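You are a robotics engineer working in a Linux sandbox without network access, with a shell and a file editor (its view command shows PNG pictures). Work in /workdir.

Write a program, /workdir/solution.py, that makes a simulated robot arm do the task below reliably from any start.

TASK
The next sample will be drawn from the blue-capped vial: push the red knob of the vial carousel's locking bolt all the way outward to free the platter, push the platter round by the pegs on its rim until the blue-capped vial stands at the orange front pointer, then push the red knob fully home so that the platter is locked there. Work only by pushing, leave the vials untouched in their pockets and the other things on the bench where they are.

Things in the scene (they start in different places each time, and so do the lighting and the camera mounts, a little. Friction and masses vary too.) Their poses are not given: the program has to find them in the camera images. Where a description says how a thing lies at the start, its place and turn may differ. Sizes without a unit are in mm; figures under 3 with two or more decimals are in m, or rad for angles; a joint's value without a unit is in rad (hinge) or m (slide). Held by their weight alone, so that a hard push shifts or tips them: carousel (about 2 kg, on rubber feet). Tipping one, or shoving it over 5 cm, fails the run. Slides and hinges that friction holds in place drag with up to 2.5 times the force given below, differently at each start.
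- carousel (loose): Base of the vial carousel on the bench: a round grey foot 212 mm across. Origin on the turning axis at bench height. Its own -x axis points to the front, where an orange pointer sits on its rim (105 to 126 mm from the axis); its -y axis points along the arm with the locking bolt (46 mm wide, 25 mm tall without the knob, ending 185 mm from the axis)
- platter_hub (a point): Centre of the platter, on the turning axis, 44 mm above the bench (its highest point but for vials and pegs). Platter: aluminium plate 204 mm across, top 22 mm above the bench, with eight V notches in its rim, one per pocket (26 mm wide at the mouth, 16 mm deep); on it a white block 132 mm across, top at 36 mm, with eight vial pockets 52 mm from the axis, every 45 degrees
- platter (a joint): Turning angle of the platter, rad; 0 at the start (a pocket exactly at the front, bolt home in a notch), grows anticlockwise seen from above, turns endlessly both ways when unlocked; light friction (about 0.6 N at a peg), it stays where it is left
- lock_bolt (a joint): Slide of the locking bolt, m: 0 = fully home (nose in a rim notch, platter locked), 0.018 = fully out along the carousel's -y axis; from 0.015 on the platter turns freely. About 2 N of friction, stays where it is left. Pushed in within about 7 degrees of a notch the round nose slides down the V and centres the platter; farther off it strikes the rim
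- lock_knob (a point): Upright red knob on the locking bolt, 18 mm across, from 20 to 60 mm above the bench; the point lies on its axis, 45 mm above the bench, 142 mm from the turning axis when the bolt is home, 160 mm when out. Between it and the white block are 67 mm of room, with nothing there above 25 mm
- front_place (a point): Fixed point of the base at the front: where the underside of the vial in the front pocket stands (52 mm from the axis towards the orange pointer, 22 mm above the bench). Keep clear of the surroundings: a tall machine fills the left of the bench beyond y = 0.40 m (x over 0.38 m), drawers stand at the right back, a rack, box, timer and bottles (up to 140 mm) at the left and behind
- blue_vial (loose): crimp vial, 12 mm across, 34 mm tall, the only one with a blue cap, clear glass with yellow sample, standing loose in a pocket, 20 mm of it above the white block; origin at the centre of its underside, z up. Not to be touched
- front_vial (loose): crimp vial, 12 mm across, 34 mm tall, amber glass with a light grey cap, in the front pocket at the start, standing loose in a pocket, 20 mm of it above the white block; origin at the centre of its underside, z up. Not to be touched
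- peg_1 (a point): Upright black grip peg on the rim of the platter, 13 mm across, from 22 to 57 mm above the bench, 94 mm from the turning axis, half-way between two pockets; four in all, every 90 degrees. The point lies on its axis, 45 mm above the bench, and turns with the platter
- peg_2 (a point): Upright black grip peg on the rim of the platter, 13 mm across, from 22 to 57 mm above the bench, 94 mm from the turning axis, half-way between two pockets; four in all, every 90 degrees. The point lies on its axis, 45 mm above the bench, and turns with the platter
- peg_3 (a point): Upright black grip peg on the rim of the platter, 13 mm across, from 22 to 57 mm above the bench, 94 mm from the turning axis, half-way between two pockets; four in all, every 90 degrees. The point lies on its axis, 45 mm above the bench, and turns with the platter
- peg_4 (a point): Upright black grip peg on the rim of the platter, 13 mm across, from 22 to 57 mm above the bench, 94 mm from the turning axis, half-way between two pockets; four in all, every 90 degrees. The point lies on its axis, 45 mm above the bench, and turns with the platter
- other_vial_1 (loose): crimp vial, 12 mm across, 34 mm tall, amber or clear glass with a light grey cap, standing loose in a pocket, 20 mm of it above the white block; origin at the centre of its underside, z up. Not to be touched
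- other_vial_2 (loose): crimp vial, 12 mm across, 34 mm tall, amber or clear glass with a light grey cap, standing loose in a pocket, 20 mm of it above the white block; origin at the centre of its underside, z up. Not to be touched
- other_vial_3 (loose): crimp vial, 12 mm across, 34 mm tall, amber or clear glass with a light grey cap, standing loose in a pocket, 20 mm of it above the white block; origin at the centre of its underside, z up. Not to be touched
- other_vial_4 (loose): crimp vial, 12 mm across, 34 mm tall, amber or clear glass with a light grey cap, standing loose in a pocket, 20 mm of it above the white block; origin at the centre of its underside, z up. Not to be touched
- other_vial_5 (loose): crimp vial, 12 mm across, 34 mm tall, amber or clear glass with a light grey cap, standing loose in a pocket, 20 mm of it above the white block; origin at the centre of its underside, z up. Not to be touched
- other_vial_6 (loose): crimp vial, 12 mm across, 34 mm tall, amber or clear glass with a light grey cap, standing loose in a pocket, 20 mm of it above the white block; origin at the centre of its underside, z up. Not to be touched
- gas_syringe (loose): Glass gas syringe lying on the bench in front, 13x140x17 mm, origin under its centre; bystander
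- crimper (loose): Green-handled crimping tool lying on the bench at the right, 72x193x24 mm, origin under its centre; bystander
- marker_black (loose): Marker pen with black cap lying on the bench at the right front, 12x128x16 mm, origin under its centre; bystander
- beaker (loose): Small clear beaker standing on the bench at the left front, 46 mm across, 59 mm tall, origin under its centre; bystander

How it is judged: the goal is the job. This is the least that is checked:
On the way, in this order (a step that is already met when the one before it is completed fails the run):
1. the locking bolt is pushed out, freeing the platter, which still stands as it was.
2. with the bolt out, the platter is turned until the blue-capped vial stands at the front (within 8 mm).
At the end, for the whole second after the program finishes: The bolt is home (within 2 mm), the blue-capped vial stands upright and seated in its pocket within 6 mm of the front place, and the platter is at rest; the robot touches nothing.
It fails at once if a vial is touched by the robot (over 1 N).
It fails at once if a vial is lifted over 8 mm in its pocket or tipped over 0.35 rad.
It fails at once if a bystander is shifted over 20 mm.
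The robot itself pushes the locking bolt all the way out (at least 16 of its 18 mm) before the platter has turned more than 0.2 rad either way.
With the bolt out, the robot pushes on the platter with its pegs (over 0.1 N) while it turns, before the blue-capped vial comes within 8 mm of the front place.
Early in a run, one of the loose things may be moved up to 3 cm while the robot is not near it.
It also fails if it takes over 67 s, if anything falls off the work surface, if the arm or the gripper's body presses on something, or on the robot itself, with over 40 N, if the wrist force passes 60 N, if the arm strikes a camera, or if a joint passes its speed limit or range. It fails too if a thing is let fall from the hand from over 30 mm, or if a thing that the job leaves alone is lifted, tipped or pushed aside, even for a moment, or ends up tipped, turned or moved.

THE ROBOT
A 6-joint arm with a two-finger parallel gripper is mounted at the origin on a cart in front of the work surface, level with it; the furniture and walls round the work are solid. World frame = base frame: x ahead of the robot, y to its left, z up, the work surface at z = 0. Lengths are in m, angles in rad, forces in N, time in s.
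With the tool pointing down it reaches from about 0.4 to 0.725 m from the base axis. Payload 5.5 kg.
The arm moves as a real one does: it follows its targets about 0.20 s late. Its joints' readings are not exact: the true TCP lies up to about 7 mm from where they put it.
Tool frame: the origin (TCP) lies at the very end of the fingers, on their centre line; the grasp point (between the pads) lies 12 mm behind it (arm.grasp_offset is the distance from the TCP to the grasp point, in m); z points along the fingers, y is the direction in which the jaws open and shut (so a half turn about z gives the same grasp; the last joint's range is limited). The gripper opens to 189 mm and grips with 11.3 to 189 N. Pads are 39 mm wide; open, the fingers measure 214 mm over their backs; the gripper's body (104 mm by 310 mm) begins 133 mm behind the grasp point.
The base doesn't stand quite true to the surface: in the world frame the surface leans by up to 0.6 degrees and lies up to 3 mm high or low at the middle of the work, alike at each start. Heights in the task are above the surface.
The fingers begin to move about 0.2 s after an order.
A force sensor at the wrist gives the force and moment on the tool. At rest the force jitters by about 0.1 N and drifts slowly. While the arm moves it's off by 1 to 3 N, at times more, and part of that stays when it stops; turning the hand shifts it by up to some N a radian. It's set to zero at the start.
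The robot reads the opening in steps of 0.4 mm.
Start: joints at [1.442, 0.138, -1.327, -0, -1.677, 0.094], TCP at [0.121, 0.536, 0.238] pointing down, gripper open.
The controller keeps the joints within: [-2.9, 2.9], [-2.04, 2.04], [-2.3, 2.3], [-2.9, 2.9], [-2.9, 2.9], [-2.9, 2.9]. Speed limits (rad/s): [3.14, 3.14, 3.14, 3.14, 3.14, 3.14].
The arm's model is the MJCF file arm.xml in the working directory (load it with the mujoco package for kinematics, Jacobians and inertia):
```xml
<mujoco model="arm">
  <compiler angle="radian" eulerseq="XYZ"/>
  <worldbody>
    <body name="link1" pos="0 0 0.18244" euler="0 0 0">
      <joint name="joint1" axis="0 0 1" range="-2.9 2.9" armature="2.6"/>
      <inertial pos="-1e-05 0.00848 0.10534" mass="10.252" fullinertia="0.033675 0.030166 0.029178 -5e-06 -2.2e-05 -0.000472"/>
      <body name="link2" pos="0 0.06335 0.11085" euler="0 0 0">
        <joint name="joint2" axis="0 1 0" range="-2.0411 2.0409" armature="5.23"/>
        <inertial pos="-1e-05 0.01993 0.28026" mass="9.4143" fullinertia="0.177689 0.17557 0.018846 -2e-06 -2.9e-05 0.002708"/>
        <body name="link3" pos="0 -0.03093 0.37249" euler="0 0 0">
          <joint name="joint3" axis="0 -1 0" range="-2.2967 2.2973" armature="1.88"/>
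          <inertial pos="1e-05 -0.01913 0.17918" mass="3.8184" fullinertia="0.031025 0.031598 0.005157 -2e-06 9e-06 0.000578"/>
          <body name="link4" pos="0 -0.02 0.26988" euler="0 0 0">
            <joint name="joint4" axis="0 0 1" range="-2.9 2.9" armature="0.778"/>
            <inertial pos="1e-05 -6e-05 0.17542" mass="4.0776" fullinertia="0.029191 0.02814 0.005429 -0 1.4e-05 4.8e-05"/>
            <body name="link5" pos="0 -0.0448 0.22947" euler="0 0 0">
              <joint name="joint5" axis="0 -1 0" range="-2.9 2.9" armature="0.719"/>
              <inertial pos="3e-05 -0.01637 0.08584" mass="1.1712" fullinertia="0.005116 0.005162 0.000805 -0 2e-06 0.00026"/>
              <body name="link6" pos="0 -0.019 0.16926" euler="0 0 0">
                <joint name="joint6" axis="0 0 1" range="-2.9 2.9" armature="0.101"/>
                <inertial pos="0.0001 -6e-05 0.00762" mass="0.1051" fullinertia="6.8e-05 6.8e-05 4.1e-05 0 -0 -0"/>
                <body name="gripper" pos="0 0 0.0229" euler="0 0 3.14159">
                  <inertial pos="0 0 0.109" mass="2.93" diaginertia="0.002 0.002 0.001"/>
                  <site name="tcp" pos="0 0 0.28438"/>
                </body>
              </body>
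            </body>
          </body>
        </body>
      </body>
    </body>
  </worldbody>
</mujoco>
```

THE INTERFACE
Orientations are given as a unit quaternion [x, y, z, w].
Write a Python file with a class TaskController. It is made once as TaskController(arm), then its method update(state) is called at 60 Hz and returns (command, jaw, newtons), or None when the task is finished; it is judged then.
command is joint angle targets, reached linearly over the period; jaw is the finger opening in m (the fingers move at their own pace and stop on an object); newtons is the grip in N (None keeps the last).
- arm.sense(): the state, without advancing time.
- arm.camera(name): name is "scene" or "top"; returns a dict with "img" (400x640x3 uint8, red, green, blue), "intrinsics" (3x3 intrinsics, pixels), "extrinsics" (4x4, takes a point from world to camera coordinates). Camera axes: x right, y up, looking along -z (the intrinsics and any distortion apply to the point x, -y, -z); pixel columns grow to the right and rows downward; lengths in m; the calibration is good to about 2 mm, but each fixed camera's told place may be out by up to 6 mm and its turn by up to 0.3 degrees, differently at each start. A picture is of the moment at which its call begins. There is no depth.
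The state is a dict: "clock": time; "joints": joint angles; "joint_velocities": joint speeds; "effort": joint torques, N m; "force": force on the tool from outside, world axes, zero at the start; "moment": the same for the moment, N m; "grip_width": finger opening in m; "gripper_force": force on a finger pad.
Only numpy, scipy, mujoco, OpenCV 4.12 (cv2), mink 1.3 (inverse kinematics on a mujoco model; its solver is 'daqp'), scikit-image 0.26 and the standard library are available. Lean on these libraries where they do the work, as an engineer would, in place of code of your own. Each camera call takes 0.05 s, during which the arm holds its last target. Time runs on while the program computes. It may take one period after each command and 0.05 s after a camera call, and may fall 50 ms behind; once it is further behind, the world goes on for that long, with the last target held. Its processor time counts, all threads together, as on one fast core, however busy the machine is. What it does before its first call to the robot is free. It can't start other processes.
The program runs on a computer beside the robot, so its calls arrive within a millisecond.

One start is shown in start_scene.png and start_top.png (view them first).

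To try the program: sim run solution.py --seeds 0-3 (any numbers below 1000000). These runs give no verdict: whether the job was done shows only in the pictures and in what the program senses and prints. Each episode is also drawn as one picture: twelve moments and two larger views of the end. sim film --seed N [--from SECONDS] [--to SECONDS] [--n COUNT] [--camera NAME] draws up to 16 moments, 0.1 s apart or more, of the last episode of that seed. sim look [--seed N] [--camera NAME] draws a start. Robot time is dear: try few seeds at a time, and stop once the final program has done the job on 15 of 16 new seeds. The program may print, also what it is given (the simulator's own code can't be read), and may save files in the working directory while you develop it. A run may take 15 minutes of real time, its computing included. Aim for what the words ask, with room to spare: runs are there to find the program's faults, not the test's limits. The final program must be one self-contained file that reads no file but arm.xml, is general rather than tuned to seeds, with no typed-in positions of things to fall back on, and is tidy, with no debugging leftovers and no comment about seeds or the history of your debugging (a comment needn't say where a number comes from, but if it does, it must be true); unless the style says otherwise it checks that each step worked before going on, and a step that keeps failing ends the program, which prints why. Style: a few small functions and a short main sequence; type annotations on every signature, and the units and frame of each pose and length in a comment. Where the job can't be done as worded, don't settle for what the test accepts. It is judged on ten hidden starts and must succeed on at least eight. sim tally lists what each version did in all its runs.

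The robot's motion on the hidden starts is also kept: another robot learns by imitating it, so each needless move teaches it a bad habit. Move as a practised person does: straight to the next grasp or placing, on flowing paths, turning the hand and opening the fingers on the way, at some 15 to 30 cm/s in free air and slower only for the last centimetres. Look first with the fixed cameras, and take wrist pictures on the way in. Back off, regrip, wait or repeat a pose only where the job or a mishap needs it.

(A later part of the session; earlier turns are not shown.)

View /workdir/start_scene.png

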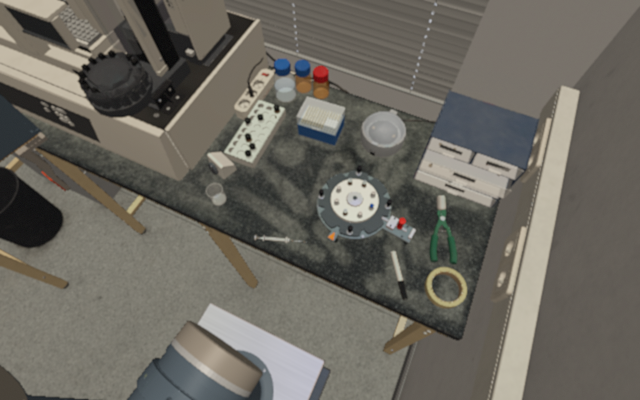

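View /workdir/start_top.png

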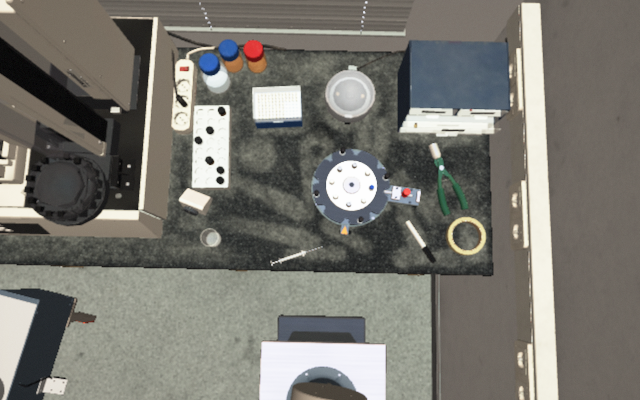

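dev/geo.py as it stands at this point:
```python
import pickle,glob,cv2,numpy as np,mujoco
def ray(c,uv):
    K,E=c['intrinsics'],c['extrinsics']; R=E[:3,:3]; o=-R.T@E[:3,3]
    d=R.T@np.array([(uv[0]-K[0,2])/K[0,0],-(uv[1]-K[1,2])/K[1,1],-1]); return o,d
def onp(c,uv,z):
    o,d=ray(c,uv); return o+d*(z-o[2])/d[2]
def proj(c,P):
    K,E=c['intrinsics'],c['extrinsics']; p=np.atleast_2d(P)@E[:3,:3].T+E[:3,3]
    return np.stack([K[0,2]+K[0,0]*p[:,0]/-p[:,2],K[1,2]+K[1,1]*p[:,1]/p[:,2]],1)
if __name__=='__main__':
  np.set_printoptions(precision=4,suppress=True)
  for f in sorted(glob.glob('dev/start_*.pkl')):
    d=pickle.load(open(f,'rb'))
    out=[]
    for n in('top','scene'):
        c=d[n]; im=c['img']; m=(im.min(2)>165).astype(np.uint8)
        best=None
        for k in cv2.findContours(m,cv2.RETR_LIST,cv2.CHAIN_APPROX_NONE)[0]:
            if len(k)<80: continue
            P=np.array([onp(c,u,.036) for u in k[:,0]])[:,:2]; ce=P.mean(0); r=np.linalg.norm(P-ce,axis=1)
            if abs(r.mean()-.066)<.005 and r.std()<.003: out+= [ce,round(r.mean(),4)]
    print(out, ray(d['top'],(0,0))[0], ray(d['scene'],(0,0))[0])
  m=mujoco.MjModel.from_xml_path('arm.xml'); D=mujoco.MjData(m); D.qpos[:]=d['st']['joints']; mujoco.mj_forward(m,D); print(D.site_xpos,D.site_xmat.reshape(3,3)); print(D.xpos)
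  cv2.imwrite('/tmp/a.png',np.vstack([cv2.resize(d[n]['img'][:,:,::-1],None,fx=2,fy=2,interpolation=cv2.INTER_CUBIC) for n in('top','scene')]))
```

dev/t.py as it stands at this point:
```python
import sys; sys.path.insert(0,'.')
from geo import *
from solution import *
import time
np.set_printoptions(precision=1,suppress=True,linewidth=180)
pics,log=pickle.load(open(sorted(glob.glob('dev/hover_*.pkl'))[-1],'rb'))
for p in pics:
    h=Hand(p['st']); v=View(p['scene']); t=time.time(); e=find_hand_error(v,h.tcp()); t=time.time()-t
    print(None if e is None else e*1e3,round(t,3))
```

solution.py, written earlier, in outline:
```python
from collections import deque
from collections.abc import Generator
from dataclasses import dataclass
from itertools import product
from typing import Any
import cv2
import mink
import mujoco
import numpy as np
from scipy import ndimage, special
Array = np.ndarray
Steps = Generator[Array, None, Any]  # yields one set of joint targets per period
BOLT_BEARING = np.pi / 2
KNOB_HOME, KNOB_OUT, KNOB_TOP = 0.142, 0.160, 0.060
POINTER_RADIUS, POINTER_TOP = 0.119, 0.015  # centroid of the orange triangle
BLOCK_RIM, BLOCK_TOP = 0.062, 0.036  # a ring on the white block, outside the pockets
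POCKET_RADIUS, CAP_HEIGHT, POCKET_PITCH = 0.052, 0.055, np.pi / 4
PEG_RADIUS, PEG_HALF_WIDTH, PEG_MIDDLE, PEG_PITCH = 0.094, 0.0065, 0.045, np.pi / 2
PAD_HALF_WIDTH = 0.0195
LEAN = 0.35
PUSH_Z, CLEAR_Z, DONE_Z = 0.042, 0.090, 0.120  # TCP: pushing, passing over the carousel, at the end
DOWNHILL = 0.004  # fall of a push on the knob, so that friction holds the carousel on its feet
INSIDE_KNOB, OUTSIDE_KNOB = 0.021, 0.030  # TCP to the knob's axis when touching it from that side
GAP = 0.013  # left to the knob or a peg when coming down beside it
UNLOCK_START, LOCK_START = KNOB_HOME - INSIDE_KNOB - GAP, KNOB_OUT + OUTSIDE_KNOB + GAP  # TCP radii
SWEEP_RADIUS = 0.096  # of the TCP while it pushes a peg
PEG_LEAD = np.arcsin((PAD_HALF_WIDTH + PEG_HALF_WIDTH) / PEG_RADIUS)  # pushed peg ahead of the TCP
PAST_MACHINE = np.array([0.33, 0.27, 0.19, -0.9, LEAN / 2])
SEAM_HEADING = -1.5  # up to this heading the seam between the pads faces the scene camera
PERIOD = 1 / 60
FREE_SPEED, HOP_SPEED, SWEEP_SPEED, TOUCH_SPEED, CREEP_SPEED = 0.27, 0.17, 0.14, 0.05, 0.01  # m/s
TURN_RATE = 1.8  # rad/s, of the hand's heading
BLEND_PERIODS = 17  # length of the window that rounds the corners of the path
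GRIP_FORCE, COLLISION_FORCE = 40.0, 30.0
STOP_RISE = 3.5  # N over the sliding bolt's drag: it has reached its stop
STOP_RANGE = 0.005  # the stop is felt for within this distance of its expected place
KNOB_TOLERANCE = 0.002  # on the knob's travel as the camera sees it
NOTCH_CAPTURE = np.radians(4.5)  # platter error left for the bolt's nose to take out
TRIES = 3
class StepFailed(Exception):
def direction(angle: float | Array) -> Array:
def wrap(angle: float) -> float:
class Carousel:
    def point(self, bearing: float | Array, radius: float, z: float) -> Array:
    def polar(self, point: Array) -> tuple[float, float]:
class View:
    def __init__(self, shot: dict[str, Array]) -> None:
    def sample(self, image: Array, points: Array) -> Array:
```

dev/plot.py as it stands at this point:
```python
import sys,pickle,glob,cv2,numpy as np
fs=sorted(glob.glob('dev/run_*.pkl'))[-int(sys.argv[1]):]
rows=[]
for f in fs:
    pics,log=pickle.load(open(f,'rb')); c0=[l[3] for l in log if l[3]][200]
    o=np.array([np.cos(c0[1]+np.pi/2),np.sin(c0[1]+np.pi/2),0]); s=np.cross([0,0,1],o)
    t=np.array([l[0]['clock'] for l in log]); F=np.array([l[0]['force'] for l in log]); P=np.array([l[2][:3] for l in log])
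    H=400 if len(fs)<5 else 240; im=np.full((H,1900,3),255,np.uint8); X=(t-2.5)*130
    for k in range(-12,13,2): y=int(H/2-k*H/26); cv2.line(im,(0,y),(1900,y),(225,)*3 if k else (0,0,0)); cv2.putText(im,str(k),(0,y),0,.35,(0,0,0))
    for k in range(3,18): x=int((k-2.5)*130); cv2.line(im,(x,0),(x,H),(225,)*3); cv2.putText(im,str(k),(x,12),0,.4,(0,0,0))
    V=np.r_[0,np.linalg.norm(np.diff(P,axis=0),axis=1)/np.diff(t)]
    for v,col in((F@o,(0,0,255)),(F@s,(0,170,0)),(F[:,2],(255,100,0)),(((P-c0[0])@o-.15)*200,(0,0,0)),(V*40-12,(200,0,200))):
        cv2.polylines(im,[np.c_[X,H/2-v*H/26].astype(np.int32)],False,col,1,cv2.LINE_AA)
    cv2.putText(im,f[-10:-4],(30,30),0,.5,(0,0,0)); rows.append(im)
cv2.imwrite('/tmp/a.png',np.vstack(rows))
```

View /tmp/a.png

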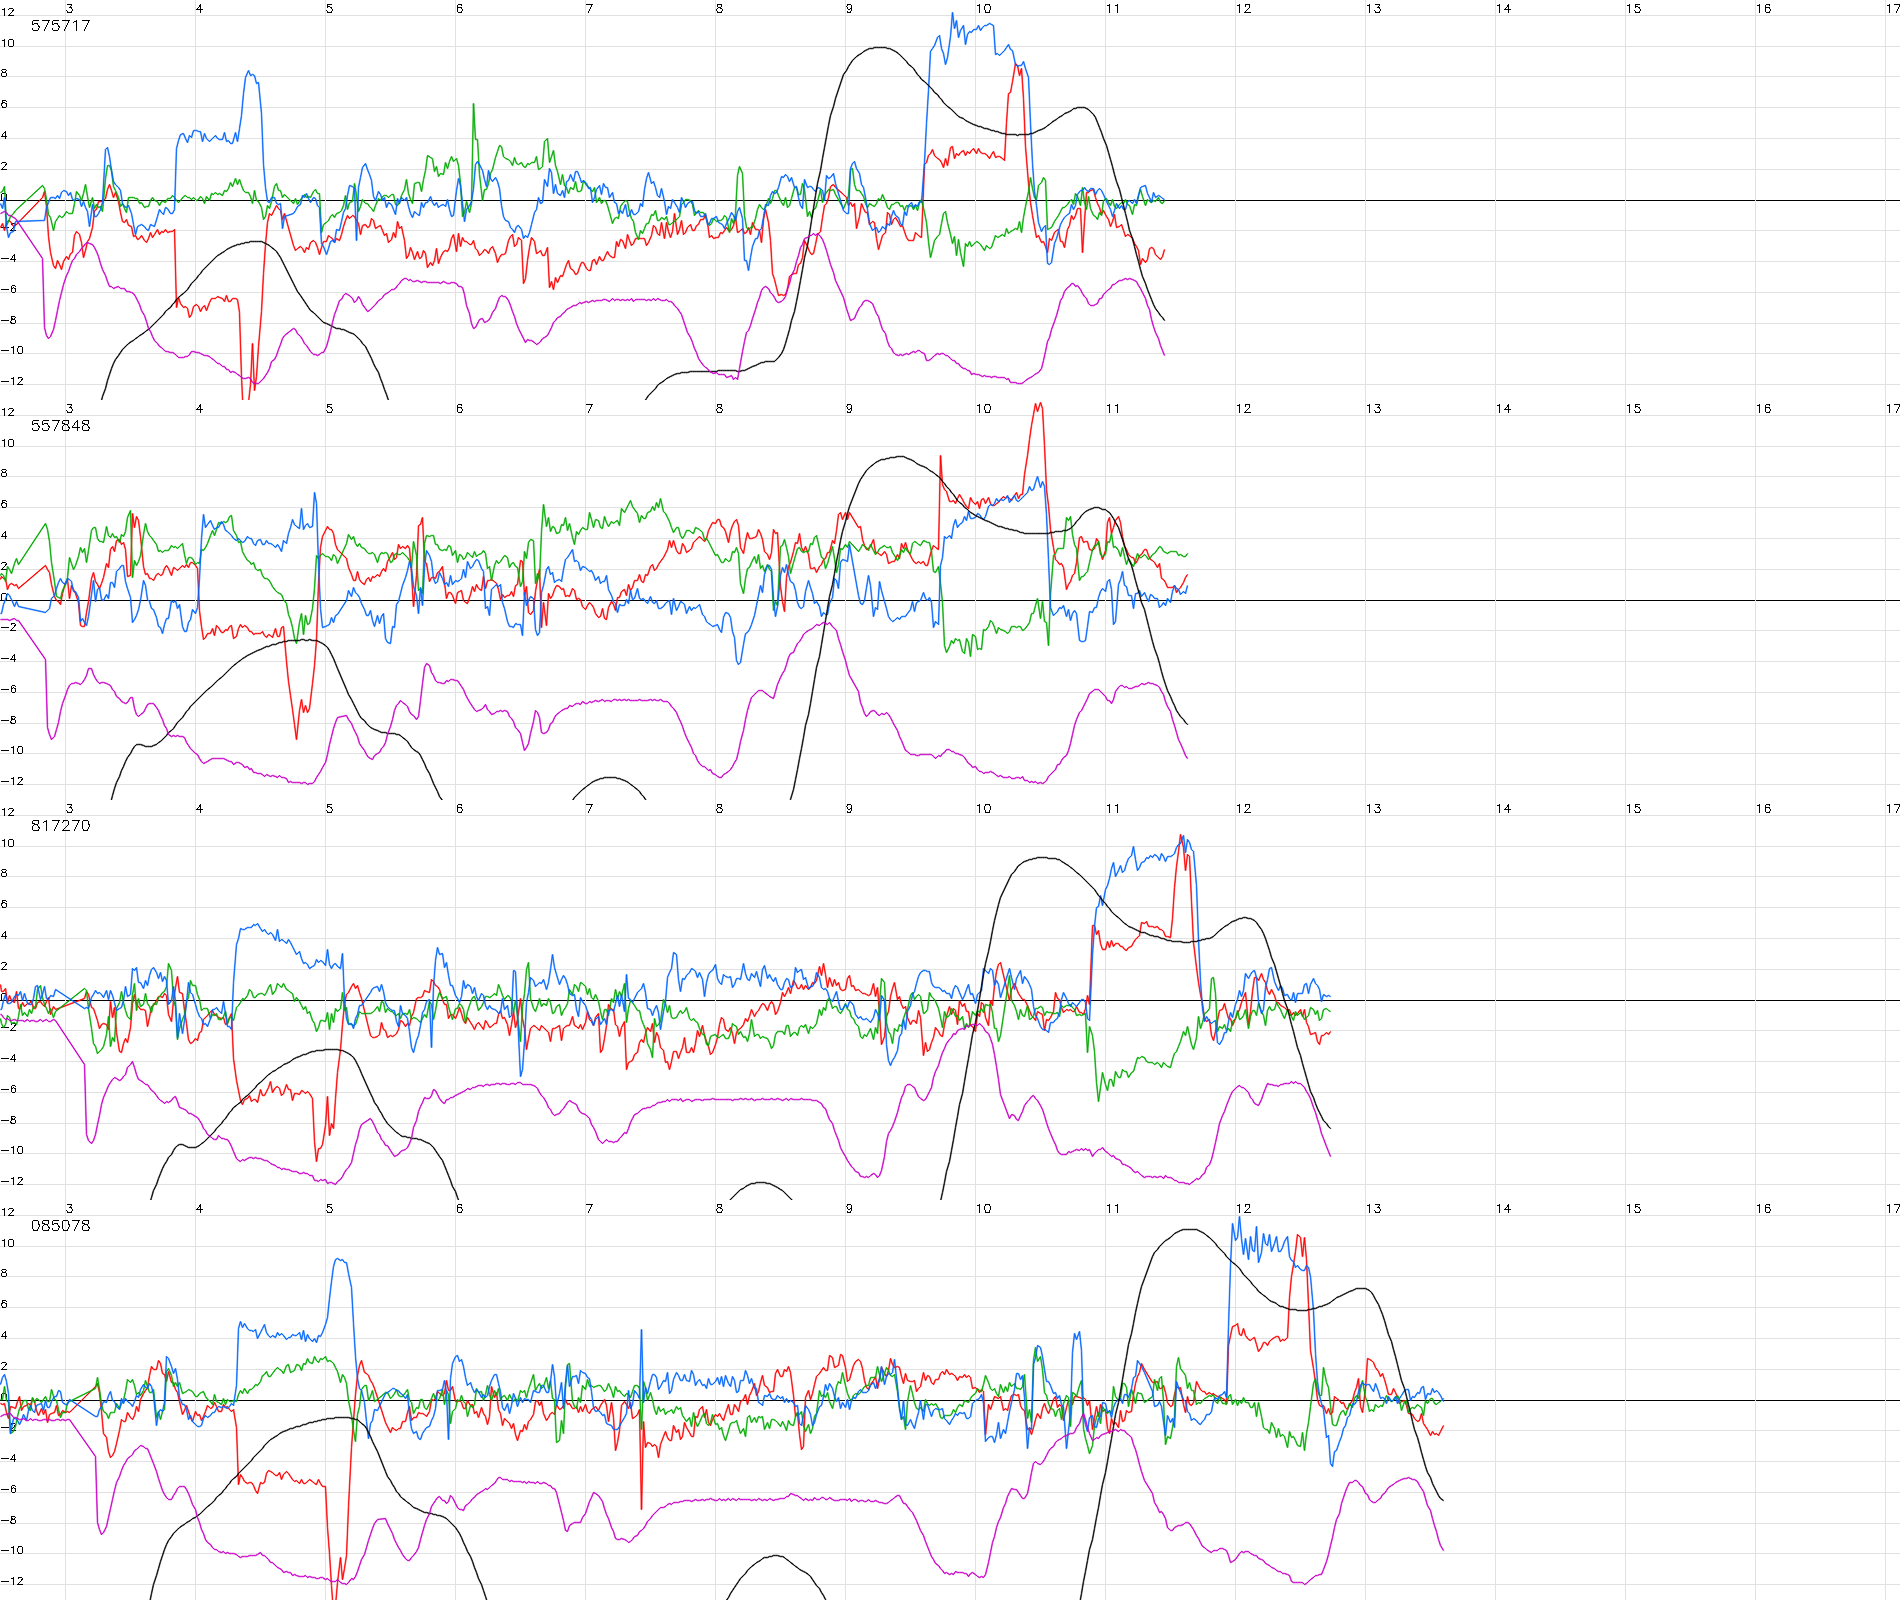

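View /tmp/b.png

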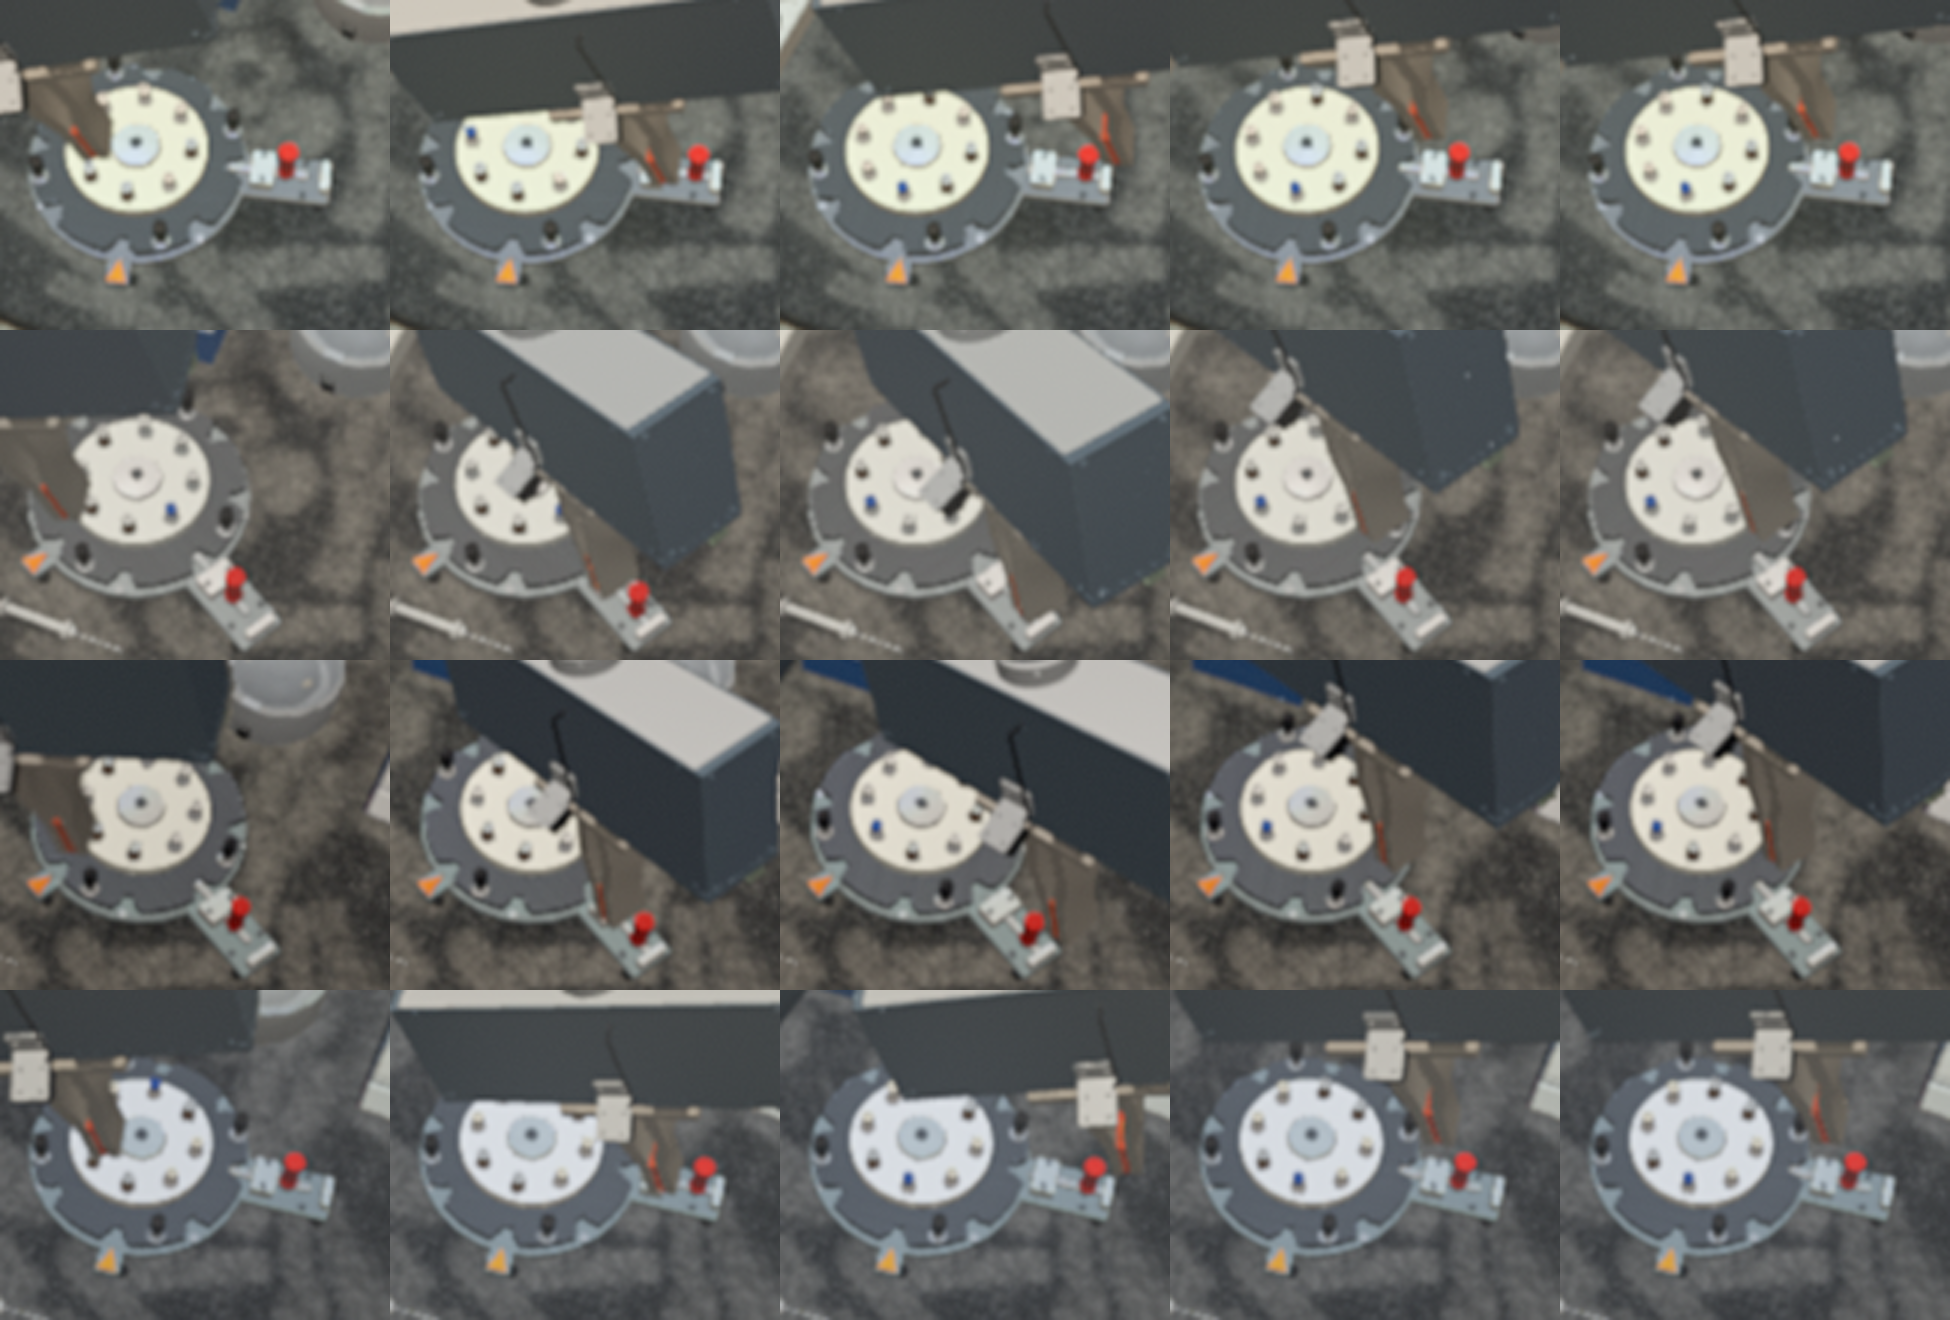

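```bash
cd /workdir; cat > dev/t.py <<'E'
import sys,io,contextlib; sys.path.insert(0,'.')
from geo import *
from solution import *
import time
cv2.setNumThreads(1)
np.set_printoptions(precision=0,suppress=True,linewidth=220)
def fh(view,tcp,mode):
    across, jaws, along = tcp.rotation().as_matrix().T
    tip = tcp.translation() + PAD_HALF_WIDTH * np.sign(across @ (view.eye - tcp.translation())) * across
    aside, beyond = np.array(list(product(np.linspace(-0.006, 0.006, 5), np.linspace(-0.021, 0.012, 12)))).T
    patch = tip + np.outer(aside, jaws) + np.outer(beyond, along)
    T = np.exp(-(aside / 0.0045) ** 2) * special.ndtr(-beyond / 0.005)
    r,g,b=view.red,view.green,view.blue
    red=[np.maximum(r-g-np.maximum(g-b,0),0),r-g,np.maximum(r-g-.5*np.maximum(g-b,0),0)][mode]
    steps = np.linspace(-0.02, 0.02, 41); shifts = np.array(list(product(steps, steps, [0.0])))
    seen = view.sample(red, shifts[:, None] + patch)
    m=cv2.matchTemplate(seen, np.float32([T]), cv2.TM_CCOEFF_NORMED).ravel(); m[np.ptp(seen,axis=1)<15]=0
    return '%s %.2f'%(shifts[m.argmax()][:2]*1e3,m.max())
for f in sorted(glob.glob('dev/run_*.pkl'))[-int(sys.argv[1]):]:
    pics,log=pickle.load(open(f,'rb')); print(f)
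    for mode in range(3):
        print('  ',*['%-18s'%fh(View(c),Hand(st).tcp(),mode) for n,st,c in pics if n=='scene'])
n,st,c=pics[2]; T=Hand(st).tcp()
for i in range(2):
  t=time.process_time(); v=View(c); t1=time.process_time(); find_carousel(v); t2=time.process_time(); find_hand_error(v,T); print(t1-t,t2-t1,time.process_time()-t2)
E
python dev/t.py 4
cat > dev/clear.py <<'E'
import sys; sys.path.insert(0,'.')
from geo import *
from solution import *
for f in sorted(glob.glob('dev/run_*.pkl'))[-int(sys.argv[1]):]:
    pics,log=pickle.load(open(f,'rb')); h=Hand(log[0][0]); c=Carousel(*log[-1][3],0); err=log[-1][4]
    a=np.linspace(0,2*np.pi,72); vials=np.vstack([c.point(a,r,z) for r in(.046,.052,.058) for z in(.045,.056)]); block=c.point(a,.066,.036)
    def cyl(p,r,z0,z1): return np.vstack([p+r*direction(a[::4])+[0,0,z] for z in np.linspace(z0,z1,5)])
    pegs=np.vstack([cyl(c.point(np.pi/8+k*np.pi/2,.094,0),.0065,.03,.057) for k in range(4)])
    dr=np.array([[x,y,z] for x,y in [(.705,y) for y in np.arange(-.187,-.43,-.01)]+[(x,-.187) for x in np.arange(.705,.88,.01)] for z in(.1,.15,.18,.203)])
    ma=np.array([[x,y,z] for x,y in [(.38,y) for y in np.arange(.4,.7,.02)]+[(x,.4) for x in np.arange(.38,.8,.02)] for z in np.arange(.1,.6,.03)])
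    def d(P,T,lo,hi):
        q=(P-T.translation()-err)@T.rotation().as_matrix(); return np.linalg.norm(np.maximum(np.maximum(lo-q,q-hi),0),axis=1).min()*1e3
    F=np.array([-.0195,-.0125,-.06]),np.array([.0195,.0125,0]); B=np.array([-.052,-.155,-.26]),np.array([.052,.155,-.144])
    o=[];Q=[]
    for l in log:
        h.state=l[0]; T=h.tcp(); Q.append(l[0]['joints'])
        o.append([l[0]['clock'],d(vials,T,*F),d(block,T,*F),d(pegs,T,*F),d(dr,T,*B),d(ma,T,*B),T.translation()[2]*1e3])
    o=np.array(o); print(f[-10:-4],'vial %.0f block %.0f drawers %.0f machine %.0f zmin %.0f'%tuple(o[:,[1,2,4,5,6]].min(0)),'q6',np.round([min(q[5] for q in Q),max(q[5] for q in Q)],2),'q3 %.2f'%min(q[2] for q in Q),
      'peg first <4mm at t=%.2f'%o[np.argmax(o[:,3]<4),0],'max gap %.2f'%np.diff(o[:,0]).max())
    if len(sys.argv)>2: print(np.round(o[(o[:,0]>3)&(o[:,0]<8)][::6,3]).astype(int))
E
python dev/clear.py 4 v
```

View /workdir/pics/film_15_22.png

```text
dev/run_1799219383529575717.pkl
   [ 2. -1.] 0.98     [ 1. -4.] 0.98     [ 0. -3.] 0.99     [ 1. -4.] 0.98     [ 1. -3.] 0.98    
   [ 1. -3.] 0.97     [ 1. -4.] 0.95     [ 0. -3.] 0.99     [ 0. -4.] 0.98     [ 1. -3.] 0.98    
   [ 2. -1.] 0.98     [ 1. -4.] 0.98     [ 0. -3.] 0.99     [ 0. -4.] 0.98     [ 1. -3.] 0.99    
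dev/run_1799219383720557848.pkl
   [-5. -1.] 0.98     [-6.  0.] 0.88     [-8. -2.] 0.87     [-4.  0.] 0.89     [-5. -1.] 0.86    
   [-5. -1.] 0.97     [-7. -1.] 0.81     [-5.  0.] 0.85     [-4.  0.] 0.85     [-5. -1.] 0.83    
   [-5. -1.] 0.97     [-7. -1.] 0.84     [-5.  0.] 0.87     [-4.  0.] 0.87     [-5. -1.] 0.85    
dev/run_1799219384928817270.pkl
   [-11.   0.] 0.97   [-7.  0.] 0.95     [-8.  0.] 0.97     [-10.  -2.] 0.95   [-9. -1.] 0.94    
   [-11.   0.] 0.94   [-7.  0.] 0.91     [-8.  0.] 0.96     [-7.  0.] 0.93     [-9. -1.] 0.91    
   [-11.   0.] 0.96   [-7.  0.] 0.94     [-8.  0.] 0.97     [-9. -1.] 0.94     [-9. -1.] 0.93    
dev/run_1799219385314085078.pkl
   [-11.   2.] 0.98   [-12.   3.] 0.99   [-14.   3.] 0.98   [-13.   2.] 0.99   [-13.   2.] 0.99  
   [-11.   2.] 0.97   [-12.   3.] 0.96   [-14.   3.] 0.99   [-13.   2.] 0.99   [-13.   2.] 0.99  
   [-11.   2.] 0.98   [-12.   3.] 0.99   [-14.   3.] 0.99   [-13.   2.] 0.99   [-13.   2.] 0.99  
match 0.979311 37.96377
0.0018123679999999531 0.006851394999999982 0.01495655100000004
match 0.979311 37.96377
0.001717433000000046 0.006570854000000015 0.014560780000000051
575717 vial 17 block 16 drawers 58 machine 17 zmin 37 q6 [0.01 1.54] q3 -1.86 peg first <4mm at t=6.67 max gap 0.21
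[68 57 44 33 21  9  8 10 12 15 18 21 24 26 27 27 24 18 15 14 15 15 22 31
 38 46 46 39 37 36 33 29 23 14 12 10  4  0  0  0  0  1 14 25 37 35 24 13
  7  4]
557848 vial 17 block 17 drawers 110 machine 20 zmin 37 q6 [0.09 1.59] q3 -1.81 peg first <4mm at t=6.63 max gap 0.21
[58 62 50 41 30 20 10  7  9 12 15 17 20 23 25 27 28 29 29 29 27 17 12 11
 12 14 18 24 29 31 30 26 19 15 12  9  0  0  0  0  0  7 20 31 41 30 19  9
  4  2]
817270 vial 16 block 15 drawers 33 machine 28 zmin 36 q6 [-0.08  2.06] q3 -1.82 peg first <4mm at t=7.27 max gap 0.23
[48 49 52 59 49 39 28 18  9  7  9 12 15 18 21 23 25 27 27 28 27 24 15 12
 11 13 16 26 34 42 49 41 37 35 36 33 26 18 13 12  8  1  0  0  0  0  8 20]
085078 vial 10 block 9 drawers 36 machine 27 zmin 35 q6 [-1.86  1.49] q3 -1.84 peg first <4mm at t=7.38 max gap 0.20
[71 63 63 59 46 33 22 10  9 10 12 15 17 21 24 26 27 28 29 29 29 27 21 14
 13 13 14 20 30 37 45 49 41 38 38 35 31 25 16 11 11  5  0  0  0  0  0 12]
```

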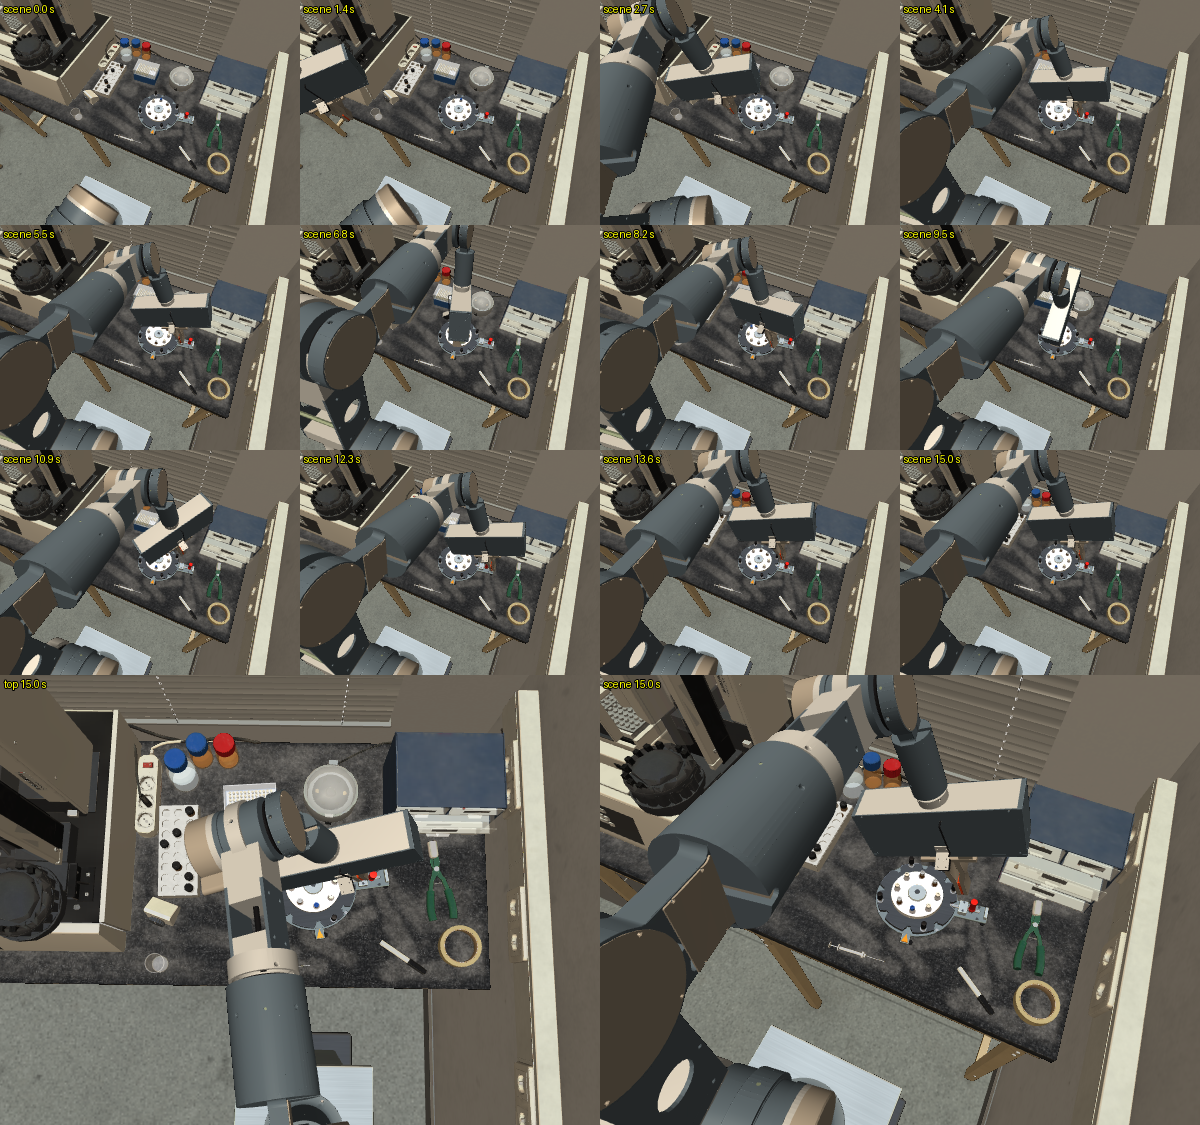

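```bash
cd /workdir; cat > dev/t2.py <<'E'
import sys; sys.path.insert(0,'.')
from geo import *
from solution import *
for f in sorted(glob.glob('dev/run_*.pkl'))[-int(sys.argv[1]):]:
    pics,log=pickle.load(open(f,'rb')); c=Carousel(*log[-1][3],0); err=log[-1][4]; print(f)
    for l in log[::7]:
        if 6.3<l[0]['clock']<float(sys.argv[2]):
            b,r=c.polar(l[2]+err); gb,gr=c.polar(l[1][:3]+err); print('  %.2f goal %.0f %.0f %.0f  is %.1f %.1f %.1f'%(l[0]['clock'],np.degrees(gb),gr*1e3,l[1][2]*1e3,np.degrees(b),r*1e3,l[2][2]*1e3))
E
python dev/t2.py 1 12; python dev/t2.py 4 9.3 | head -28
```

```text
dev/run_1799219385314085078.pkl
  6.35 goal 19 77 90  is 62.8 75.4 92.3
  6.47 goal 7 86 90  is 47.8 69.7 92.2
  6.58 goal -1 96 87  is 31.8 70.2 92.1
  6.70 goal -1 96 67  is 17.3 75.9 92.0
  6.82 goal -1 96 48  is 6.5 83.9 90.1
  6.93 goal 1 96 42  is 1.1 88.4 84.3
  7.05 goal 5 96 42  is -0.8 89.8 71.0
  7.17 goal 11 96 42  is -0.9 92.1 55.3
  7.28 goal 20 96 42  is 0.5 94.3 46.7
  7.40 goal 30 96 42  is 5.3 95.1 43.6
  7.52 goal 40 96 42  is 11.9 95.8 40.9
  7.63 goal 49 96 42  is 20.5 95.8 40.1
  7.75 goal 59 96 42  is 29.8 95.7 39.8
  7.87 goal 69 96 42  is 39.3 95.6 39.7
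  7.98 goal 78 96 42  is 49.0 95.6 39.6
  8.10 goal 88 96 42  is 58.6 95.5 39.5
  8.22 goal 98 96 42  is 68.3 95.5 39.5
  8.33 goal 107 96 42  is 78.0 95.4 39.5
  8.45 goal 117 96 42  is 87.7 95.2 39.4
  8.57 goal 127 96 42  is 97.5 94.3 39.4
  8.68 goal 136 96 42  is 107.7 94.4 40.0
  8.80 goal 146 96 42  is 117.4 95.0 40.5
  8.92 goal 156 96 42  is 127.2 94.9 40.6
  9.03 goal 165 96 42  is 137.0 94.6 40.5
  9.15 goal 175 96 42  is 146.6 94.4 40.3
  9.27 goal -175 96 42  is 156.2 94.1 40.1
  9.38 goal -174 96 42  is 165.4 90.7 36.8
  9.50 goal -174 96 42  is 175.1 89.4 34.9
  9.62 goal -174 96 42  is -178.1 91.1 37.2
  9.73 goal -174 96 42  is -175.2 92.2 38.1
  9.85 goal -177 96 48  is -174.1 93.0 38.9
  9.97 goal -178 96 67  is -173.9 94.4 40.4
  10.08 goal -178 96 87  is -174.0 94.8 41.9
  10.20 goal 167 87 90  is -176.1 93.9 50.1
  10.32 goal 148 86 90  is -178.0 94.2 66.6
  10.43 goal 129 95 90  is 176.3 92.5 81.4
  10.55 goal 115 111 90  is 163.6 91.3 91.4
  10.67 goal 105 131 90  is 146.8 90.7 92.8
  10.78 goal 98 155 90  is 130.2 98.8 94.4
  10.90 goal 93 181 90  is 115.1 110.8 90.0
  11.02 goal 90 203 87  is 105.6 130.6 89.7
  11.13 goal 90 203 67  is 98.6 154.1 89.9
  11.25 goal 90 203 48  is 93.8 177.6 88.5
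  11.42 goal 90 200 42  is 90.8 195.5 75.1
  11.53 goal 90 194 41  is 90.5 199.7 65.2
  11.65 goal 90 189 40  is 91.0 201.2 54.6
  11.77 goal 90 183 39  is 90.2 199.7 46.6
  11.88 goal 90 177 38  is 89.9 194.9 42.6
dev/run_1799219383529575717.pkl
  6.34 goal 5 96 42  is -0.9 90.8 69.9
  6.46 goal 11 96 42  is -0.9 92.8 54.7
  6.58 goal 20 96 42  is 0.5 94.7 46.5
  6.69 goal 30 96 42  is 5.2 95.2 43.7
  6.81 goal 40 96 42  is 11.8 95.9 41.1
  6.92 goal 49 96 42  is 20.4 95.9 40.3
  7.04 goal 59 96 42  is 29.7 95.7 40.0
  7.16 goal 69 96 42  is 39.2 95.6 39.8
  7.28 goal 78 96 42  is 48.9 95.5 39.7
  7.39 goal 88 96 42  is 58.5 95.3 39.6
  7.51 goal 96 96 42  is 68.2 95.2 39.5
  7.62 goal 96 96 42  is 77.9 95.0 39.5
  7.74 goal 96 96 42  is 86.8 95.0 39.6
  7.86 goal 96 96 42  is 92.2 95.3 39.8
  7.97 goal 93 96 48  is 94.3 95.6 39.9
  8.09 goal 93 96 67  is 95.3 96.0 40.7
  8.21 goal 93 96 87  is 94.7 95.9 41.7
  8.32 goal 91 123 90  is 91.7 97.6 51.0
  8.44 goal 91 154 90  is 92.3 98.5 68.7
  8.56 goal 90 185 90  is 92.6 106.6 82.0
  8.68 goal 90 203 82  is 91.6 128.6 88.6
  8.79 goal 90 203 62  is 90.5 156.5 91.8
  8.91 goal 90 203 42  is 90.1 181.3 89.2
  9.07 goal 90 198 41  is 91.3 197.1 76.3
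  9.19 goal 90 193 41  is 91.0 200.2 61.6
dev/run_1799219383720557848.pkl
  6.35 goal 129 96 42  is 137.5 93.0 65.2
```

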